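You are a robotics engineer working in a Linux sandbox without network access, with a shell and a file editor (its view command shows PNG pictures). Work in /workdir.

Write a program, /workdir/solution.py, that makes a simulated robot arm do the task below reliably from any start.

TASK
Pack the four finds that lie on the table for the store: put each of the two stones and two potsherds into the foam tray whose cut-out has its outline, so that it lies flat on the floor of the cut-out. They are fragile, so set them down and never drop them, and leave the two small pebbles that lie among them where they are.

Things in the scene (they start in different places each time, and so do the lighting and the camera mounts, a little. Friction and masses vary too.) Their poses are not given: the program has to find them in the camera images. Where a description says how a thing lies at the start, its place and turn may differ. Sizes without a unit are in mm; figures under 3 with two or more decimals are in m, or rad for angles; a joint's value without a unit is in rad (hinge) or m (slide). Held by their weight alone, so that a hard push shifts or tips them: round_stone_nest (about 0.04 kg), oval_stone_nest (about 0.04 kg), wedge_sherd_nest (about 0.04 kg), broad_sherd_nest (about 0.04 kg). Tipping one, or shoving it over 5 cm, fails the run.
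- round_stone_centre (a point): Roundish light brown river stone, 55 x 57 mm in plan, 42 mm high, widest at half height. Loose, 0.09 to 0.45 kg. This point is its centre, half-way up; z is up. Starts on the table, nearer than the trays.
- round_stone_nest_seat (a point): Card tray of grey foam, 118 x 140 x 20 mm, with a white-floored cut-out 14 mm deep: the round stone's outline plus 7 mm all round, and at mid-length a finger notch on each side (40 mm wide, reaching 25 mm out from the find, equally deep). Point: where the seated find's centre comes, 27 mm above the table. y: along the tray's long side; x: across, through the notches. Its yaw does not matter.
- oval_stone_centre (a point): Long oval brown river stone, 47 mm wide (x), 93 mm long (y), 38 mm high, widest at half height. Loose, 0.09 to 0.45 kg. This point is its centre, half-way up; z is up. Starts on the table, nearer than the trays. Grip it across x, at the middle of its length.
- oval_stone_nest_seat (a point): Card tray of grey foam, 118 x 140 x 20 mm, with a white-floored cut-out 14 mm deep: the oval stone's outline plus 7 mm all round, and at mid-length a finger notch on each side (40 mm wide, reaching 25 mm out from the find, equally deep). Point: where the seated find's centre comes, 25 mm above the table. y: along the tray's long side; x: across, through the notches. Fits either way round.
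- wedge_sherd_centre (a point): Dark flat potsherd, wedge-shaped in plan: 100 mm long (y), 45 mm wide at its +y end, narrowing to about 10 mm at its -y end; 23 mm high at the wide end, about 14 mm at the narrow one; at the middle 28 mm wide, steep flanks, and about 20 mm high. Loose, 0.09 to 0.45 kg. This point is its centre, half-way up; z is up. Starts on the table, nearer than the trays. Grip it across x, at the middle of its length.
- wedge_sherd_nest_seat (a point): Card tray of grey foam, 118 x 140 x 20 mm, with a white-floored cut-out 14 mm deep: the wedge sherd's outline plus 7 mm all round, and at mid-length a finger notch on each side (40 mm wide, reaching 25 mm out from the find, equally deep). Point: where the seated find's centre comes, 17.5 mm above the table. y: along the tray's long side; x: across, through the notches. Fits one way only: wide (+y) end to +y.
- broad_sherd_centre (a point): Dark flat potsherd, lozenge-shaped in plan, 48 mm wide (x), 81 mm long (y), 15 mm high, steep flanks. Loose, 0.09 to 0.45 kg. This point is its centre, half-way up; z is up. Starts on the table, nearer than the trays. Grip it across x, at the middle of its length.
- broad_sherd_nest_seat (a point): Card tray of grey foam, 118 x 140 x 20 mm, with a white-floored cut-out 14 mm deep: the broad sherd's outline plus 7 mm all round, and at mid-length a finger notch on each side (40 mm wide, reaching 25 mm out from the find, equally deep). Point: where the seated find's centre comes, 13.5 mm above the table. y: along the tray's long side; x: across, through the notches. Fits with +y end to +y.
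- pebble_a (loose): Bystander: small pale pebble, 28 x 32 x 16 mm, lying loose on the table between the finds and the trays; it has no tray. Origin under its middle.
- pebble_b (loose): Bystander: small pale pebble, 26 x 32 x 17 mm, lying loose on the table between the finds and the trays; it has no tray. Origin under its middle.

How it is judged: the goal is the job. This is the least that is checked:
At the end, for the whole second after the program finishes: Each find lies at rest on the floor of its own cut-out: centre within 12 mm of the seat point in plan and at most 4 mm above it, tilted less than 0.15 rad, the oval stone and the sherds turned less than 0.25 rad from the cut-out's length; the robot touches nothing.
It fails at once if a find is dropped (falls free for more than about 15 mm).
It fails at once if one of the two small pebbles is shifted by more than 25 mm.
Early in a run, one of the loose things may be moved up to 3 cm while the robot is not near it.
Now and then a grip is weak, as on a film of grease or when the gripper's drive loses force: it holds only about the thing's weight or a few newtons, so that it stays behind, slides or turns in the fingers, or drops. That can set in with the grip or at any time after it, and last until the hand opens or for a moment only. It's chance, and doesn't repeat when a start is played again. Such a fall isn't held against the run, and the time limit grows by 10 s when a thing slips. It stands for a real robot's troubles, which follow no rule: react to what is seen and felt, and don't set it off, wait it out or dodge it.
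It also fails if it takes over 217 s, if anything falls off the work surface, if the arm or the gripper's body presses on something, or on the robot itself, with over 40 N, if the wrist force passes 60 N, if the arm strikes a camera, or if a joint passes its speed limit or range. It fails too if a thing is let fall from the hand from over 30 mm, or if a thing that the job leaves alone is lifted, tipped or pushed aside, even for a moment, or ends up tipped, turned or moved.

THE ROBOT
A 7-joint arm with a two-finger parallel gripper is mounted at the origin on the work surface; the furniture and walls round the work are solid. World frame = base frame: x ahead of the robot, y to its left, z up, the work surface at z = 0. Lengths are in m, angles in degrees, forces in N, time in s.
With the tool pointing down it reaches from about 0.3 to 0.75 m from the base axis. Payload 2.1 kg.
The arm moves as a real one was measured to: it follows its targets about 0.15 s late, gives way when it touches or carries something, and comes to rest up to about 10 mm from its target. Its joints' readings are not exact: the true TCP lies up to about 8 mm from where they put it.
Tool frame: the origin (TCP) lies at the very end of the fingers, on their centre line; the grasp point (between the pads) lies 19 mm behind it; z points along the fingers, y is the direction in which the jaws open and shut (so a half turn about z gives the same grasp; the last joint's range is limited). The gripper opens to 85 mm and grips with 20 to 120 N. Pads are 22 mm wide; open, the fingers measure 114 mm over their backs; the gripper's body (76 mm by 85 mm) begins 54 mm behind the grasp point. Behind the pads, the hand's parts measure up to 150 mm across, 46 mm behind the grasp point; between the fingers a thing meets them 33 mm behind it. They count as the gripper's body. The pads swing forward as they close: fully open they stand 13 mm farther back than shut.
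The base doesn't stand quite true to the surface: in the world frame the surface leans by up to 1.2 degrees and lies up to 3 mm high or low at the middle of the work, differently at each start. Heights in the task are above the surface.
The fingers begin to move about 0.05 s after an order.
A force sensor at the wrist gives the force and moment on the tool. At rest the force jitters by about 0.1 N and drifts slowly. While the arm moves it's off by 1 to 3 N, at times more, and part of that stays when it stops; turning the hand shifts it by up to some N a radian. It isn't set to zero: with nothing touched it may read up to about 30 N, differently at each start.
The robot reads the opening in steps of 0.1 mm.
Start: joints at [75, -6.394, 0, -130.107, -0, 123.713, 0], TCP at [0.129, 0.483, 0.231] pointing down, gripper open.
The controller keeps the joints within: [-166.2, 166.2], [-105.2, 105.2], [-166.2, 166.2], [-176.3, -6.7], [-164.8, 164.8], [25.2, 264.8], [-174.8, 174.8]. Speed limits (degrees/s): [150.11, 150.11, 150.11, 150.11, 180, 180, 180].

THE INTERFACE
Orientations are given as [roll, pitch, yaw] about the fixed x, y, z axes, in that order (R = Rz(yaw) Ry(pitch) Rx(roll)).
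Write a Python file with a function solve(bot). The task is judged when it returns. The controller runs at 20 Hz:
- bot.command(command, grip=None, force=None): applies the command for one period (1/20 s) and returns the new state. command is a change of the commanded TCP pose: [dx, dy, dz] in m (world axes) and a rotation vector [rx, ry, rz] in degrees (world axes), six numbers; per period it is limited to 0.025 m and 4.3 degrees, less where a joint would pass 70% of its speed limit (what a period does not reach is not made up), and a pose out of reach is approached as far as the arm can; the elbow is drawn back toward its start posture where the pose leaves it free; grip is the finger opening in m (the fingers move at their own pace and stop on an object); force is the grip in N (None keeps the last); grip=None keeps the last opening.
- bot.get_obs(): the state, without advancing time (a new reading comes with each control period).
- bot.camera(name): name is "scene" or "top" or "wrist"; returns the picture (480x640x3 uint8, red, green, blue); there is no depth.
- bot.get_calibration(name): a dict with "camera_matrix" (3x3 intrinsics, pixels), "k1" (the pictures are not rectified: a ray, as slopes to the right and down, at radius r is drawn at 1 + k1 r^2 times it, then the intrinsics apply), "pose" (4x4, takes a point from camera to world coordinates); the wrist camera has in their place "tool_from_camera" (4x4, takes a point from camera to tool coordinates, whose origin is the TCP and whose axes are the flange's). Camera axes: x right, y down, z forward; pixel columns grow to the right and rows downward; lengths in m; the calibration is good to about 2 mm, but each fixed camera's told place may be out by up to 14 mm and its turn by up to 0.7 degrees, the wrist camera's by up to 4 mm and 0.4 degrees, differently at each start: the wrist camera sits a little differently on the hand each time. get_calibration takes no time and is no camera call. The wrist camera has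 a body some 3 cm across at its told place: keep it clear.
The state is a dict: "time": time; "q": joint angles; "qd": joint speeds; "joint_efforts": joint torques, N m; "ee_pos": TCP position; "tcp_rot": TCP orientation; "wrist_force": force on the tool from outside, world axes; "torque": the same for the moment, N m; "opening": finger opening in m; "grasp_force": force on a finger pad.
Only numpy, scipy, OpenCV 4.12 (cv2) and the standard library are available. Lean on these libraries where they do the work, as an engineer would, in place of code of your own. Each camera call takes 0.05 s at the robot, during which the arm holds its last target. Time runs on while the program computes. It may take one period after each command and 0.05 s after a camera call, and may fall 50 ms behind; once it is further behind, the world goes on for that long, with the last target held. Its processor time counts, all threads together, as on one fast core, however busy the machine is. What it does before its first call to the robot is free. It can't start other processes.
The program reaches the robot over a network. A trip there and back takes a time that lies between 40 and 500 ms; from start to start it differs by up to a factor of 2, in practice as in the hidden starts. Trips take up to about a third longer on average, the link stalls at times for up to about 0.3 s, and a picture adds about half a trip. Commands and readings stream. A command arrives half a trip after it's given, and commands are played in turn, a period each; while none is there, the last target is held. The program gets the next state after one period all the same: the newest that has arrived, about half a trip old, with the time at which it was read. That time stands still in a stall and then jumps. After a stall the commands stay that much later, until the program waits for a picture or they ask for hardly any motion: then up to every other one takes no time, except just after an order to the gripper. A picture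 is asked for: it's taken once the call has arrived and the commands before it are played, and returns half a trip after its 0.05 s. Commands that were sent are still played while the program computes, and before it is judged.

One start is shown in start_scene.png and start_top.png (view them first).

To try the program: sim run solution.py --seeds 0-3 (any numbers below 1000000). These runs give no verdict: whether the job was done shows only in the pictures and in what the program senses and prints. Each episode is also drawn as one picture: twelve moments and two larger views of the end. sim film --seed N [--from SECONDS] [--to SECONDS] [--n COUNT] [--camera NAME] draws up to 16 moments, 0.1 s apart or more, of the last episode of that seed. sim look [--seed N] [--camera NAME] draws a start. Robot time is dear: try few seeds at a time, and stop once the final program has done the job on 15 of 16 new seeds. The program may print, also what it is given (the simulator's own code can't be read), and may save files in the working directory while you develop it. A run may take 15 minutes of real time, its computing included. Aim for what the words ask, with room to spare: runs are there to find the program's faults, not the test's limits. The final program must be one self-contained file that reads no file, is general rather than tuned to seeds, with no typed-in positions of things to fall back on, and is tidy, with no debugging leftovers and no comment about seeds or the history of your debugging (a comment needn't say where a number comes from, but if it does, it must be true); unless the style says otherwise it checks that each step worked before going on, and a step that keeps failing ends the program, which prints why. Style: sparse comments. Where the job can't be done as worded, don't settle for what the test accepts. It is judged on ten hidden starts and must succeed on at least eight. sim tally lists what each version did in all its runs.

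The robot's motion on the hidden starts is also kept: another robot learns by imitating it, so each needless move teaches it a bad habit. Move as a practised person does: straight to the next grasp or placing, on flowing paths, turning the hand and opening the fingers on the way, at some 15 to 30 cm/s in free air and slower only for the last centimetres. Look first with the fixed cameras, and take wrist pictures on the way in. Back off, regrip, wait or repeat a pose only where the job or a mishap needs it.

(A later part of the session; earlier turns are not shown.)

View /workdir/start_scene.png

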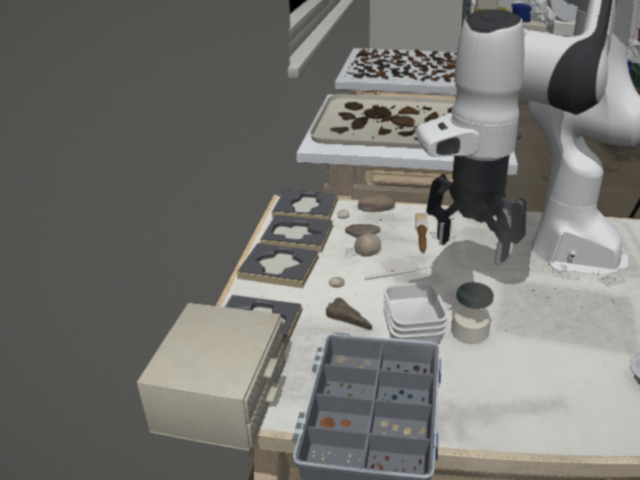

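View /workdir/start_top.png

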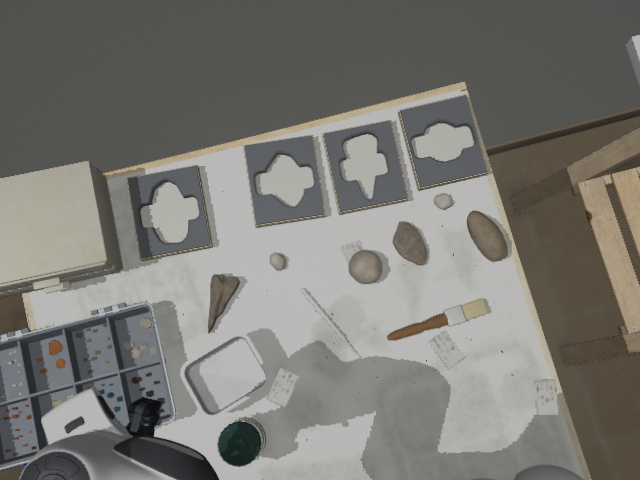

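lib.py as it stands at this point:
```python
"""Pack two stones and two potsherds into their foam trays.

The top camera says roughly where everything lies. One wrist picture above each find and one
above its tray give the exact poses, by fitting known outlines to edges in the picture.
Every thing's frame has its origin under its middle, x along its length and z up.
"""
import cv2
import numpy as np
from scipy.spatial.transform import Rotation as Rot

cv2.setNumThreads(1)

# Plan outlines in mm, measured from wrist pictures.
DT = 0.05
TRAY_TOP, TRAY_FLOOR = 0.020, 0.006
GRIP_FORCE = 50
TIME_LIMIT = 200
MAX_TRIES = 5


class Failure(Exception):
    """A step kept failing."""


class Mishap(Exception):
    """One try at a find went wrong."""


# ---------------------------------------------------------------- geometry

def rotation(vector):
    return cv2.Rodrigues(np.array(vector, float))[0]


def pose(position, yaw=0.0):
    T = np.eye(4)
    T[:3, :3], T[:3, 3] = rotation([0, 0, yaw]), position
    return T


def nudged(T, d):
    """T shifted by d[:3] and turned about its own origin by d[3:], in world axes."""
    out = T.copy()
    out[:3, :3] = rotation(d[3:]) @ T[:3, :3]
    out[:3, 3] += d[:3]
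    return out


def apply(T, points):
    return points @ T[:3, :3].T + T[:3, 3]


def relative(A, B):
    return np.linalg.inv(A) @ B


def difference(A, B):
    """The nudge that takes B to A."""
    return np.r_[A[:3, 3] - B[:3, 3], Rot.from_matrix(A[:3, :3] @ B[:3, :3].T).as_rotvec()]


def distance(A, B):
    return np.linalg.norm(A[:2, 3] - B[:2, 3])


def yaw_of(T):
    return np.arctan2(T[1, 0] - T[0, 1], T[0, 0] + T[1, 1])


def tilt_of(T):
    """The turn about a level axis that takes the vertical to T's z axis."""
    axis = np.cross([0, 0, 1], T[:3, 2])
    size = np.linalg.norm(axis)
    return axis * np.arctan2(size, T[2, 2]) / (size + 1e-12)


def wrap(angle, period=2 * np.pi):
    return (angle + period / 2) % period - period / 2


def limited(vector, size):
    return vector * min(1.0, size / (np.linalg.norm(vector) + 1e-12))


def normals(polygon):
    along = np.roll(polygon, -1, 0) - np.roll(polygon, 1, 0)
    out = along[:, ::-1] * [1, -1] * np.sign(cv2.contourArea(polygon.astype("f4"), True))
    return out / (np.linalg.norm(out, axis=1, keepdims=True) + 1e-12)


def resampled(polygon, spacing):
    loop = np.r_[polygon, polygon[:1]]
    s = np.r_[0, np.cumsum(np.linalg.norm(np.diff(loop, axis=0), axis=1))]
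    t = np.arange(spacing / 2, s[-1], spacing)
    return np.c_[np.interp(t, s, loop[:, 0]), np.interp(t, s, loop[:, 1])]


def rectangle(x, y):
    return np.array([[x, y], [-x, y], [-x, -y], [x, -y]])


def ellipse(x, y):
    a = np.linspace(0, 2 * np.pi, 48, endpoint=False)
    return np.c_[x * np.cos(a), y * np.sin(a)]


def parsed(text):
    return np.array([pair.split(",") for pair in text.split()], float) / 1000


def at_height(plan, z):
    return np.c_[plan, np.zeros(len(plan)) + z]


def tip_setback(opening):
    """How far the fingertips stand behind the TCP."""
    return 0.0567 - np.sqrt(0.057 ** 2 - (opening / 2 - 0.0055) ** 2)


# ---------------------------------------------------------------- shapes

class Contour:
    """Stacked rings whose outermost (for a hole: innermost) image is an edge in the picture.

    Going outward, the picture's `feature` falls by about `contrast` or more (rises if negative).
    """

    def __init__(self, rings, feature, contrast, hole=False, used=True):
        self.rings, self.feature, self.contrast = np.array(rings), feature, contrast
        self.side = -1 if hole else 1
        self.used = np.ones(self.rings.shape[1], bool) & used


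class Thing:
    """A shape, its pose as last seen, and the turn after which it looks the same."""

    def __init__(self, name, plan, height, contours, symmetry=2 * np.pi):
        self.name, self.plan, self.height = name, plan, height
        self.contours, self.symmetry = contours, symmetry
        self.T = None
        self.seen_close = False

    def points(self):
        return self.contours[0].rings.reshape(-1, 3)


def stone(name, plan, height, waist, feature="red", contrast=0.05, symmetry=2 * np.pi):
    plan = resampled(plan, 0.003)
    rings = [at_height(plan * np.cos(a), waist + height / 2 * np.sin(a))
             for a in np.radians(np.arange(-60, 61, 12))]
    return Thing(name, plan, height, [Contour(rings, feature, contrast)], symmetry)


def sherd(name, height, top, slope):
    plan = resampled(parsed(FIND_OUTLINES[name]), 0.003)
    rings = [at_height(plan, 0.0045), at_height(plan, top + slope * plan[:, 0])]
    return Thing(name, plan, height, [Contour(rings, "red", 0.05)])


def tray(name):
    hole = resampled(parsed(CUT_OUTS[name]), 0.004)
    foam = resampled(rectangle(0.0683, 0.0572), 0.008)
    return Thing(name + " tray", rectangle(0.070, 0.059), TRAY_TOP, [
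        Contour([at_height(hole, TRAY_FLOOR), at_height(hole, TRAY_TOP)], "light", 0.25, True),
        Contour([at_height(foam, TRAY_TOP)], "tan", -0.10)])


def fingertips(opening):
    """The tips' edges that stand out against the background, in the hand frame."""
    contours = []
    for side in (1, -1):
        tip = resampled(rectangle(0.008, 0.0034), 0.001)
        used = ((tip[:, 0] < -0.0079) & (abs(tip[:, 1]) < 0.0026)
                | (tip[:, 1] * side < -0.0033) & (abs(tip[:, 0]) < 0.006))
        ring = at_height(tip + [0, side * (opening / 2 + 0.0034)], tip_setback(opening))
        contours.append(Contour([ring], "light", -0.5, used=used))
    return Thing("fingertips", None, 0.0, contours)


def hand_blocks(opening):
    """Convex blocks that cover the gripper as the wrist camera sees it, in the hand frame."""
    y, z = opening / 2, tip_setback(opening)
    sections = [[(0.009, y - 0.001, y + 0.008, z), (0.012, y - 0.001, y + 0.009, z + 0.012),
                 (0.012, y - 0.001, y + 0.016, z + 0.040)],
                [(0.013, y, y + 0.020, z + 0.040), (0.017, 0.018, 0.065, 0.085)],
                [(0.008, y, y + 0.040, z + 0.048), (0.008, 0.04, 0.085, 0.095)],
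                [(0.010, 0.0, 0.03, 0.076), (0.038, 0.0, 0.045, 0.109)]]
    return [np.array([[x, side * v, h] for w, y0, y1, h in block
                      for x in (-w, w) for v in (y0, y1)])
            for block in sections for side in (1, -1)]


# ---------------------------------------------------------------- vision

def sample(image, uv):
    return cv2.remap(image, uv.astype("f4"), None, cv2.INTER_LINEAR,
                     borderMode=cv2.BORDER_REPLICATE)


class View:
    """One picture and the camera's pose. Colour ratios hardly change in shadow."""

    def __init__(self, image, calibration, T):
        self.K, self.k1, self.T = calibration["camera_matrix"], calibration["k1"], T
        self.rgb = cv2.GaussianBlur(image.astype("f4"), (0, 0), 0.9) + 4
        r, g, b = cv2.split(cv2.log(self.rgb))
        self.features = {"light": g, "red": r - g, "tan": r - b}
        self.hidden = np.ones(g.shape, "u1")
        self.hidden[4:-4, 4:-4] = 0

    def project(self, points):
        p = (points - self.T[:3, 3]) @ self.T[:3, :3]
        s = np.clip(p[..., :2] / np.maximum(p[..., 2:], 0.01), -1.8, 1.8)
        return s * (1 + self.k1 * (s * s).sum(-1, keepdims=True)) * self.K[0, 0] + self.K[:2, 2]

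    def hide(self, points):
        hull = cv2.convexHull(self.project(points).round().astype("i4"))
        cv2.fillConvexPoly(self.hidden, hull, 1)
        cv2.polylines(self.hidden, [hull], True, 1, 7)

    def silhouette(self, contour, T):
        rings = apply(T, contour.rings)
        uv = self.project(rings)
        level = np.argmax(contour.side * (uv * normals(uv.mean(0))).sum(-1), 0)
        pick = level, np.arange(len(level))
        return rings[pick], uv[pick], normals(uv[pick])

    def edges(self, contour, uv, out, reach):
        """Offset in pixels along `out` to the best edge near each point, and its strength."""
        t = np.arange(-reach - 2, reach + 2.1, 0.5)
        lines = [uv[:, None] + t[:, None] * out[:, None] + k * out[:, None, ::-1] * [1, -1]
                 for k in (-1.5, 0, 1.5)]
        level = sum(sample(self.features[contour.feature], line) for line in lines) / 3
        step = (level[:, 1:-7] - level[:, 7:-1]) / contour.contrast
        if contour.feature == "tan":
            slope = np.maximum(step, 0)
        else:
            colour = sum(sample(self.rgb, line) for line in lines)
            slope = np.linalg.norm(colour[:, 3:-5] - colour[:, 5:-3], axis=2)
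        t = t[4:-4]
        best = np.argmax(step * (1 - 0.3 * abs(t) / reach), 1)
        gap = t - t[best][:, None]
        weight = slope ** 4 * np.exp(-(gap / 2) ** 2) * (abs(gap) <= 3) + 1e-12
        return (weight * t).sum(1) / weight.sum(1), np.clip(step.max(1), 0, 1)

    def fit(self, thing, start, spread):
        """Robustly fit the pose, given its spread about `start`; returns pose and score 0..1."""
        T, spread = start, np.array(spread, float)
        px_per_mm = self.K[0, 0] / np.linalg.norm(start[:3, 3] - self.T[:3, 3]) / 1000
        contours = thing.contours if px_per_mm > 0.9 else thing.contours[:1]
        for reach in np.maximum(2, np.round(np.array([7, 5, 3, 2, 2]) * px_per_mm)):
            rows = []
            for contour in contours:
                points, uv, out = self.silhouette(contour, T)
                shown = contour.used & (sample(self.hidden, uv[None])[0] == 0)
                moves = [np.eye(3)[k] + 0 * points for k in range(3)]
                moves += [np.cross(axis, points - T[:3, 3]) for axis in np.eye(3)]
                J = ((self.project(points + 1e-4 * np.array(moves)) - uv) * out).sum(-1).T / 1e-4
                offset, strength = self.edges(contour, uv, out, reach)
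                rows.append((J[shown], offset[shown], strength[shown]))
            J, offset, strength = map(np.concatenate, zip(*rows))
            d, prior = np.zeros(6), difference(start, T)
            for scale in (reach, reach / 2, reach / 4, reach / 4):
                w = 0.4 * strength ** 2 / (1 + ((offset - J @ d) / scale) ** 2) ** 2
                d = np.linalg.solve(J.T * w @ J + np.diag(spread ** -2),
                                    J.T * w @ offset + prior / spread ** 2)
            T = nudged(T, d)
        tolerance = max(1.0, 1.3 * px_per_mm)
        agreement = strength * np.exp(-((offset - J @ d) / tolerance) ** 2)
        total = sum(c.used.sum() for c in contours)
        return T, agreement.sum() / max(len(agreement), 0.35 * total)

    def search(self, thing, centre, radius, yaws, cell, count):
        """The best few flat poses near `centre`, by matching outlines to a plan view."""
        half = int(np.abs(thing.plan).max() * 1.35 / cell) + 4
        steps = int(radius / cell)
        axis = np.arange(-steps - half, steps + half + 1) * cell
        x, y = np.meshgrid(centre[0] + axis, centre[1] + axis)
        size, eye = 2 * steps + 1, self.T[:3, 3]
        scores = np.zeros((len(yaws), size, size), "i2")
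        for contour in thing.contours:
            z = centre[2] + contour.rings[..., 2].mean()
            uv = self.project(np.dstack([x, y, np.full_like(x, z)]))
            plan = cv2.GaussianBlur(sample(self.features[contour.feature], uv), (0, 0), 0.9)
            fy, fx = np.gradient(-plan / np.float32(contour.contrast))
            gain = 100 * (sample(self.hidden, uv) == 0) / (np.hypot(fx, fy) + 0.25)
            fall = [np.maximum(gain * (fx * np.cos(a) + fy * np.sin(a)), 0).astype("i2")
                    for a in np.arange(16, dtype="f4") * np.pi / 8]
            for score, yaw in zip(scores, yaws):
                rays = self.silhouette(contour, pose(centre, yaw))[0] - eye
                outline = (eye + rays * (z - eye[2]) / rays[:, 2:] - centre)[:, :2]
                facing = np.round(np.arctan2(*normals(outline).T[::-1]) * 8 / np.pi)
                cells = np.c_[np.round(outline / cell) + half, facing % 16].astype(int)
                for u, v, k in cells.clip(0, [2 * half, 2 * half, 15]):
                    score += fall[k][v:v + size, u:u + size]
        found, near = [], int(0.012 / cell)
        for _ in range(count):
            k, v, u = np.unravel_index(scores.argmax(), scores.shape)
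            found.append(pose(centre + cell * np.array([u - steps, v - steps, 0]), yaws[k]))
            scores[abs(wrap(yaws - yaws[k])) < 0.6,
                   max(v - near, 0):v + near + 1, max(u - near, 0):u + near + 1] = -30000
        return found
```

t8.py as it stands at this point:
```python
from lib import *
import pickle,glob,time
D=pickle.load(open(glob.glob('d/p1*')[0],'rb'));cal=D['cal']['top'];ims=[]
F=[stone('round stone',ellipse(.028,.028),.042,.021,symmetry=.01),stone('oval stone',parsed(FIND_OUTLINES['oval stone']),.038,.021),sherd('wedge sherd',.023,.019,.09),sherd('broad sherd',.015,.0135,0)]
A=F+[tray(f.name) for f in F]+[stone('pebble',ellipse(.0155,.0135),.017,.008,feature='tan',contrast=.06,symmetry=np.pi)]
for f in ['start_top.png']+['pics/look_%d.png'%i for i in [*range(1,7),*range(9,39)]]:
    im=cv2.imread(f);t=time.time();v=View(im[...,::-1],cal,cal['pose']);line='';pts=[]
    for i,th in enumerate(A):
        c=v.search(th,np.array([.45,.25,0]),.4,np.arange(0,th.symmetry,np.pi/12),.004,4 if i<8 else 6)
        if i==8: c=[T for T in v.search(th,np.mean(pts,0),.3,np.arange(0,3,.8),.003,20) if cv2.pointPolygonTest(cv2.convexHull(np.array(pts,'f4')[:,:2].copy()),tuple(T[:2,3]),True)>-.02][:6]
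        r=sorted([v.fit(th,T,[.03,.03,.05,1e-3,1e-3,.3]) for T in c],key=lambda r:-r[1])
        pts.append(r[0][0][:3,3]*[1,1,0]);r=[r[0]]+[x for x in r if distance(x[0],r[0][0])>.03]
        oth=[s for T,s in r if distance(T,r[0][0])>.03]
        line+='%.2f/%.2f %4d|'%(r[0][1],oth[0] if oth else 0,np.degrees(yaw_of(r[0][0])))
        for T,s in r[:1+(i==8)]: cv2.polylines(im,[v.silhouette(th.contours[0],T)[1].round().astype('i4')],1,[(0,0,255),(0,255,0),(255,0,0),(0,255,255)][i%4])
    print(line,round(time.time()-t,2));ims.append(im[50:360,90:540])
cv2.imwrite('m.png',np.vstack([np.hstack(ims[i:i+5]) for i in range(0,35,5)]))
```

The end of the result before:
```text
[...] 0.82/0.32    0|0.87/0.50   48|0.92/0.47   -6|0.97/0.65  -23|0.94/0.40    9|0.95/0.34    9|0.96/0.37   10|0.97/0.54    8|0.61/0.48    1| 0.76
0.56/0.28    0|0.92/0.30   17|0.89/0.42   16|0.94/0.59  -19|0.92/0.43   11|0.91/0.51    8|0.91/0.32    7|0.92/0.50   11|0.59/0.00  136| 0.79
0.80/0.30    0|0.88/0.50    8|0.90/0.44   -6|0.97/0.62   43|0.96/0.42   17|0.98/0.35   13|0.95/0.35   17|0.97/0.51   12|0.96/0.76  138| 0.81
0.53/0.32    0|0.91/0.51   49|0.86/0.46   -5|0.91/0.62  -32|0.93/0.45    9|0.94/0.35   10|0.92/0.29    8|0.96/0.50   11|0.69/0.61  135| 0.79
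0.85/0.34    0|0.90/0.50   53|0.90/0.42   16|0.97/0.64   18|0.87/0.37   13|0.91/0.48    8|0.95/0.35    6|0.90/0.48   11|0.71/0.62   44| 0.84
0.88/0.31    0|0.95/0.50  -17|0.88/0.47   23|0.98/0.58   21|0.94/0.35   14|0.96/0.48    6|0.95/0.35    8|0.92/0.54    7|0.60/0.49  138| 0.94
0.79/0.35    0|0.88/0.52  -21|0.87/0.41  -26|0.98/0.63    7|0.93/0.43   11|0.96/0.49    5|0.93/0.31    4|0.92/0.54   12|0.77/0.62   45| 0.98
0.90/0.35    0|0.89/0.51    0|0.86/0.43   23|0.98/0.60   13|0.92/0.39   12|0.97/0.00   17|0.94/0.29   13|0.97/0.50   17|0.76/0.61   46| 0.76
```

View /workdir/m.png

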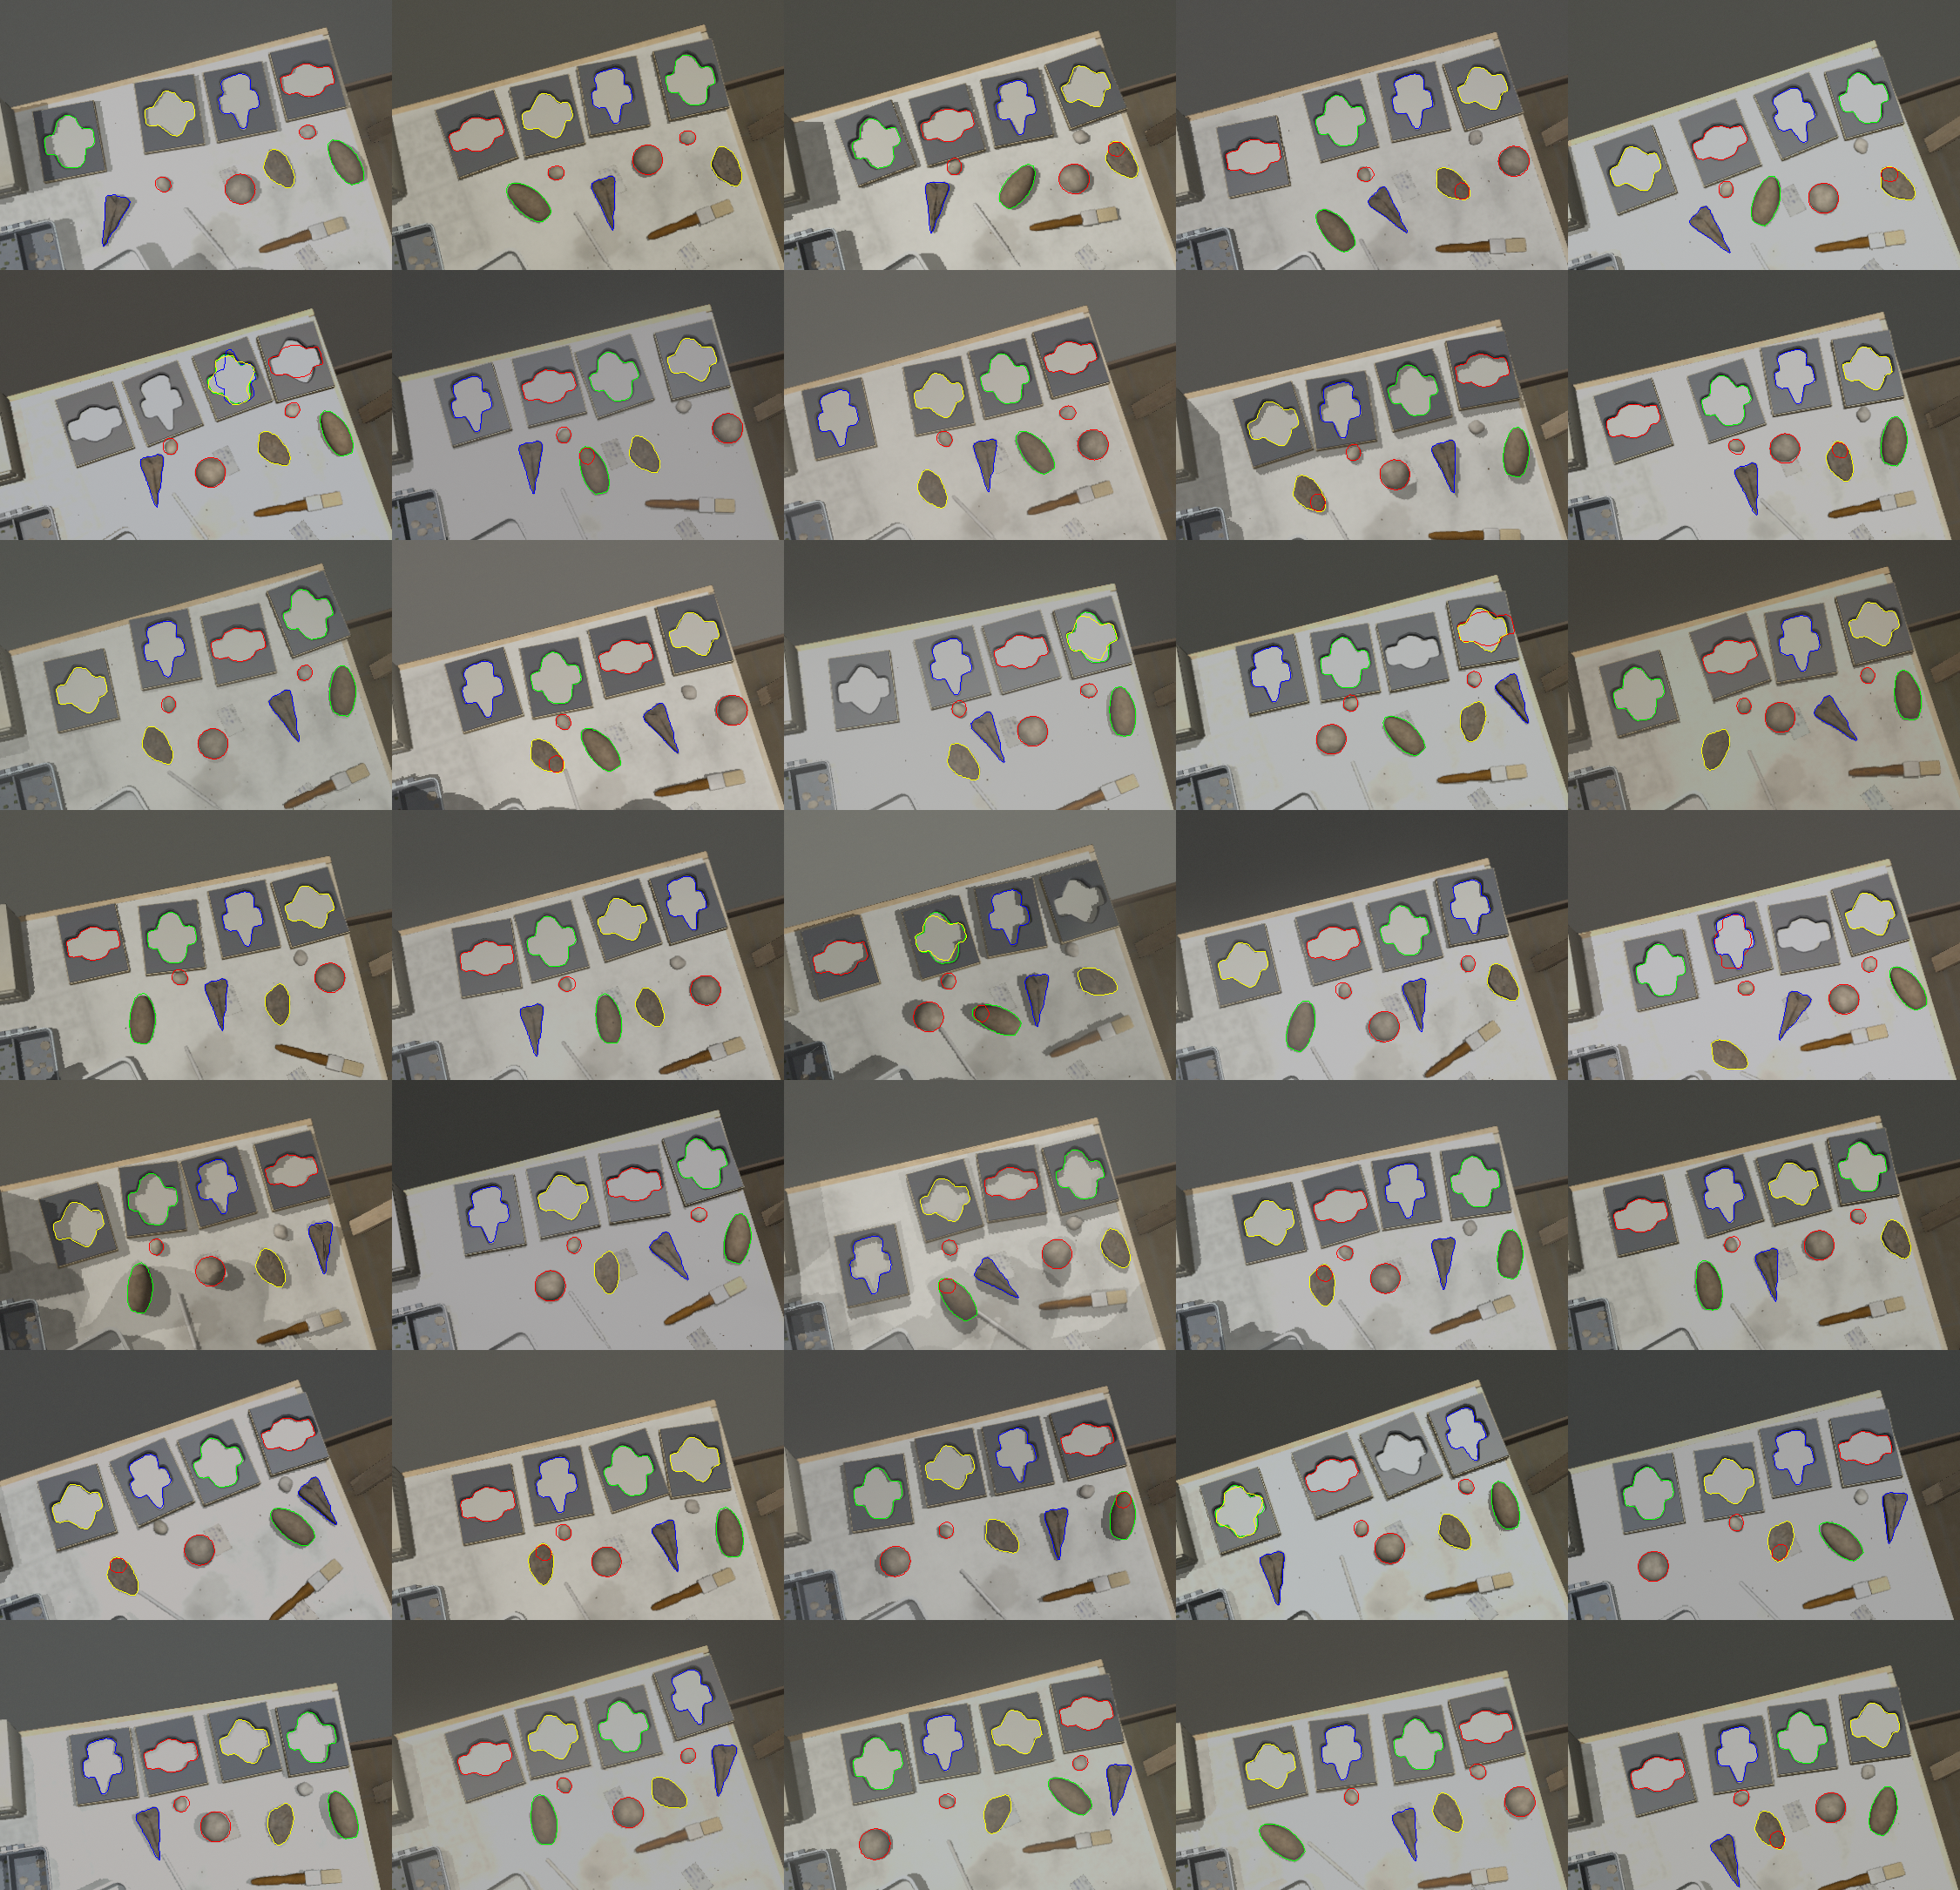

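```bash
cd /workdir; python3 - <<'E'
s=open('body.txt').read()
s=s.replace('''        px_per_mm = self.K[0, 0] / np.linalg.norm(start[:3, 3] - self.T[:3, 3]) / 1000
        contours = thing.contours if px_per_mm > 0.9 else thing.contours[:1]
''','''        px_per_mm, contours = self.resolution(start[:3, 3]), self.resolved(thing, start[:3, 3])
''')
s=s.replace('''    def hide(self''','''    def resolution(self, point):
        return self.K[0, 0] / np.linalg.norm(point - self.T[:3, 3]) / 1000

    def resolved(self, thing, point):
        """From afar only a thing's main contour is clear."""
        return thing.contours if self.resolution(point) > 0.9 else thing.contours[:1]

    def hide(self''')
s=s.replace('''        for contour in thing.contours:
            z = centre''','''        for contour in self.resolved(thing, centre):
            z = centre''')
s=s.replace('''        found, near = [], int(0.012 / cell)
''','''        near = int(0.012 / cell)
''').replace("found.append(pose(centre + cell * np.array([u - steps, v - steps, 0]), yaws[k]))","yield pose(centre + cell * np.array([u - steps, v - steps, 0]), yaws[k])")
s=s.replace("        return found\n",'''
    def best_fit(self, thing, starts, spread, enough=0.9):
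        best = None, -1.0
        for start in starts:
            best = max(best, self.fit(thing, start, spread), key=lambda fitted: fitted[1])
            if best[1] > enough:
                break
        return best

    def spot(self, thing, centre, radius):
        """Find a thing in a distant view, where its apparent size says little about height."""
        yaws = np.arange(0, thing.symmetry, np.pi / 12)
        starts = self.search(thing, centre, radius, yaws, 0.003 if radius < 0.35 else 0.004, 12)
        T, score = self.best_fit(thing, starts, [0.03, 0.03, 0.05, 1e-3, 1e-3, 0.3], 0.85)
        ray = T[:3, 3] - self.T[:3, 3]
        return pose(T[:3, 3] + ray * (centre[2] - T[2, 3]) / ray[2], yaw_of(T)), score

    def hide_outside(self, points):
        inside = np.zeros_like(self.hidden)
        cv2.fillConvexPoly(inside, cv2.convexHull(self.project(points).astype("i4")), 1)
        self.hidden[inside == 0] = 1
''')
open('body.txt','w').write(s)
s=open('t8.py').read()
a=s.index("    for i,th");b=s.index("    print(line")
s=s[:a]+'''    for i,th in enumerate(A+A[-1:]):
        if i==8: v.hide_outside(np.concatenate(pts))
        T,s=v.spot(th,np.array([.45,.25,0]),.4 if i<8 else .33)
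        P=apply(T,np.r_[at_height(th.plan,0),at_height(th.plan,th.height)]);pts.append(P)
        if s>.6 or i>7: v.hide(P)
        line+='%.2f %4d|'%(s,np.degrees(yaw_of(T)))
        cv2.polylines(im,[v.silhouette(th.contours[0],T)[1].round().astype('i4')],1,[(0,0,255),(0,255,0),(255,0,0),(0,255,255)][i%4])
'''+s[b:]
s=s.replace("feature='tan',contrast=.06,symmetry=np.pi","feature='red',contrast=.02,symmetry=.01").replace("ellipse(.0155,.0135)","ellipse(.0145,.0145)")
open('t8.py','w').write(s)
E
cat head.txt tables.txt body.txt > lib.py; python3 t8.py
```

View /workdir/m.png

```text
0.73    0|0.93   29|0.93  -15|0.98   20|0.92   12|0.94   10|0.88   10|0.94    8|0.73    0|0.72    0| 0.75
0.84    0|0.87   49|0.87   13|0.97   17|0.91 -160|0.96   11|0.95    9|0.96   12|0.78    0|0.78    0| 0.62
0.84    0|0.89  -37|0.90   -5|0.98   24|0.85 -164|0.83   20|0.77   11|0.82   18|0.84    0|0.76    0| 0.99
0.82    0|0.93   39|0.92   40|0.98   39|0.91 -168|0.98   14|0.95   11|0.93   16|0.82    0|0.69    0| 0.61
0.83    0|0.90  -18|0.88   42|0.97   37|0.89 -159|0.94   15|0.96   22|0.95   19|0.82    0|0.78    0| 0.54
0.85    0|0.91   25|0.88    7|0.96   33|0.94   18|0.96   19|0.95   20|0.91   14|0.86    0|0.87    0| 0.41
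0.80    0|0.95   20|0.86    5|0.97   25|0.88 -166|0.96   18|0.95   15|0.93   13|0.87    0|0.72    0| 0.58
0.87    0|0.89   36|0.86    5|0.96   20|0.88 -165|0.97   12|0.95   12|0.97   10|0.75    0|0.64    0| 0.56
0.86    0|0.96   -7|0.95   13|0.93   29|0.89 -170|0.94   13|0.91    8|0.94   16|0.83    0|0.69    0| 0.48
0.78    0|0.92   -8|0.88   14|0.98    6|0.96   17|0.96   17|0.95    9|0.94    9|0.86    0|0.72    0| 0.59
0.75    0|0.89   -3|0.89   24|0.96   25|0.92   12|0.92   19|0.96   10|0.97   12|0.83    0|0.66    0| 0.69
0.77    0|0.95   38|0.94   31|0.98   37|0.87   13|0.95   10|0.96   15|0.90   12|0.80    0|0.65    0| 0.63
0.81    0|0.95    3|0.90   29|0.98   29|0.89 -164|0.95   13|0.93   13|0.95    7|0.81    0|0.72    0| 0.64
0.90    0|0.92   45|0.95   28|0.98  -21|0.86 -168|0.96    8|0.96   11|0.91    8|0.94    0|0.92    0| 0.4
0.86    0|0.94    7|0.88   46|0.97  -29|0.94   19|0.94   15|0.94    9|0.93   12|0.90    0|0.71    0| 0.49
0.87    0|0.84   -1|0.91    9|0.97   -6|0.89 -168|0.97    5|0.95   10|0.94   14|0.86    0|0.83    0| 0.56
0.83    0|0.88    8|0.88    8|0.97   15|0.94    9|0.98   14|0.92   16|0.95   17|0.78    0|0.65    0| 0.62
0.87    0|0.81   66|0.84    1|0.80   57|0.74   16|0.82   16|0.89    9|0.81   16|0.84    0|0.78    0| 1.01
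0.72    0|0.84  -15|0.87   10|0.98   25|0.93   15|0.95   12|0.89    9|0.92   13|0.84    0|0.67    0| 0.71
0.87    0|0.91   33|0.90  -24|0.97   49|0.89 -170|0.97   11|0.92   13|0.93   15|0.81    0|0.75    0| 0.54
0.80    0|0.88   -3|0.95    5|0.97   18|0.85 -166|0.89    6|0.94   15|0.79   16|0.82    0|0.80    0| 0.84
0.87    0|0.97  -11|0.90   38|0.96   -6|0.87 -171|0.93   16|0.94    9|0.96   11|0.84    0|0.71    0| 0.64
0.73    0|0.88   38|0.83   51|0.93   14|0.85 -171|0.87   13|0.92   11|0.90   15|0.79    0|0.65    0| 0.77
0.68    0|0.93   -6|0.90    1|0.96   -4|0.95   15|0.96    7|0.96    8|0.96   12|0.71    0|0.67    0| 0.61
0.89    0|0.87   10|0.87   13|0.93   15|0.95   12|0.95    9|0.88   16|0.95   14|0.89    0|0.72    0| 0.44
0.66    0|0.93   49|0.95   36|0.97   23|0.90   16|0.95   21|0.94   24|0.90   16|0.75    0|0.51    0| 0.52
0.89    0|0.87    7|0.95   19|0.97   -6|0.95   10|0.97   17|0.98    9|0.95    7|0.82    0|0.72    0| 0.5
0.76    0|0.96   -8|0.92    4|0.93   35|0.84   13|0.88    7|0.82   10|0.88   10|0.81    0|0.78    0| 0.73
0.81    0|0.90   14|0.89   10|0.97   30|0.86 -159|0.93   18|0.91   20|0.90   23|0.90    0|0.68    0| 0.56
0.82    0|0.87   48|0.92   -6|0.97  -23|0.94    9|0.95    9|0.96   10|0.97    8|0.68    0|0.61    0| 0.6
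0.56    0|0.92   17|0.89   16|0.94  -19|0.92   11|0.91    8|0.91    7|0.92   11|0.66    0|0.51    0| 0.66
0.80    0|0.88    8|0.90   -6|0.97   43|0.91 -162|0.98   13|0.95   17|0.97   12|0.81    0|0.71    0| 0.69
0.53    0|0.91   49|0.86   -5|0.91  -32|0.93    9|0.93   10|0.92    8|0.96   11|0.81    0|0.69    0| 0.69
0.85    0|0.90   53|0.90   16|0.97   18|0.87   13|0.91    8|0.95    6|0.90   11|0.89    0|0.77    0| 0.58
0.88    0|0.95  -17|0.88   23|0.98   21|0.90 -165|0.96    6|0.95    8|0.92    7|0.87    0|0.80    0| 0.48
0.79    0|0.88  -21|0.87  -26|0.98    7|0.91 -168|0.96    5|0.93    4|0.92   12|0.81    0|0.79    0| 0.6
0.90    0|0.89    0|0.86   23|0.98   13|0.91   12|0.97   17|0.94   13|0.97   17|0.84    0|0.66    0| 0.6
```

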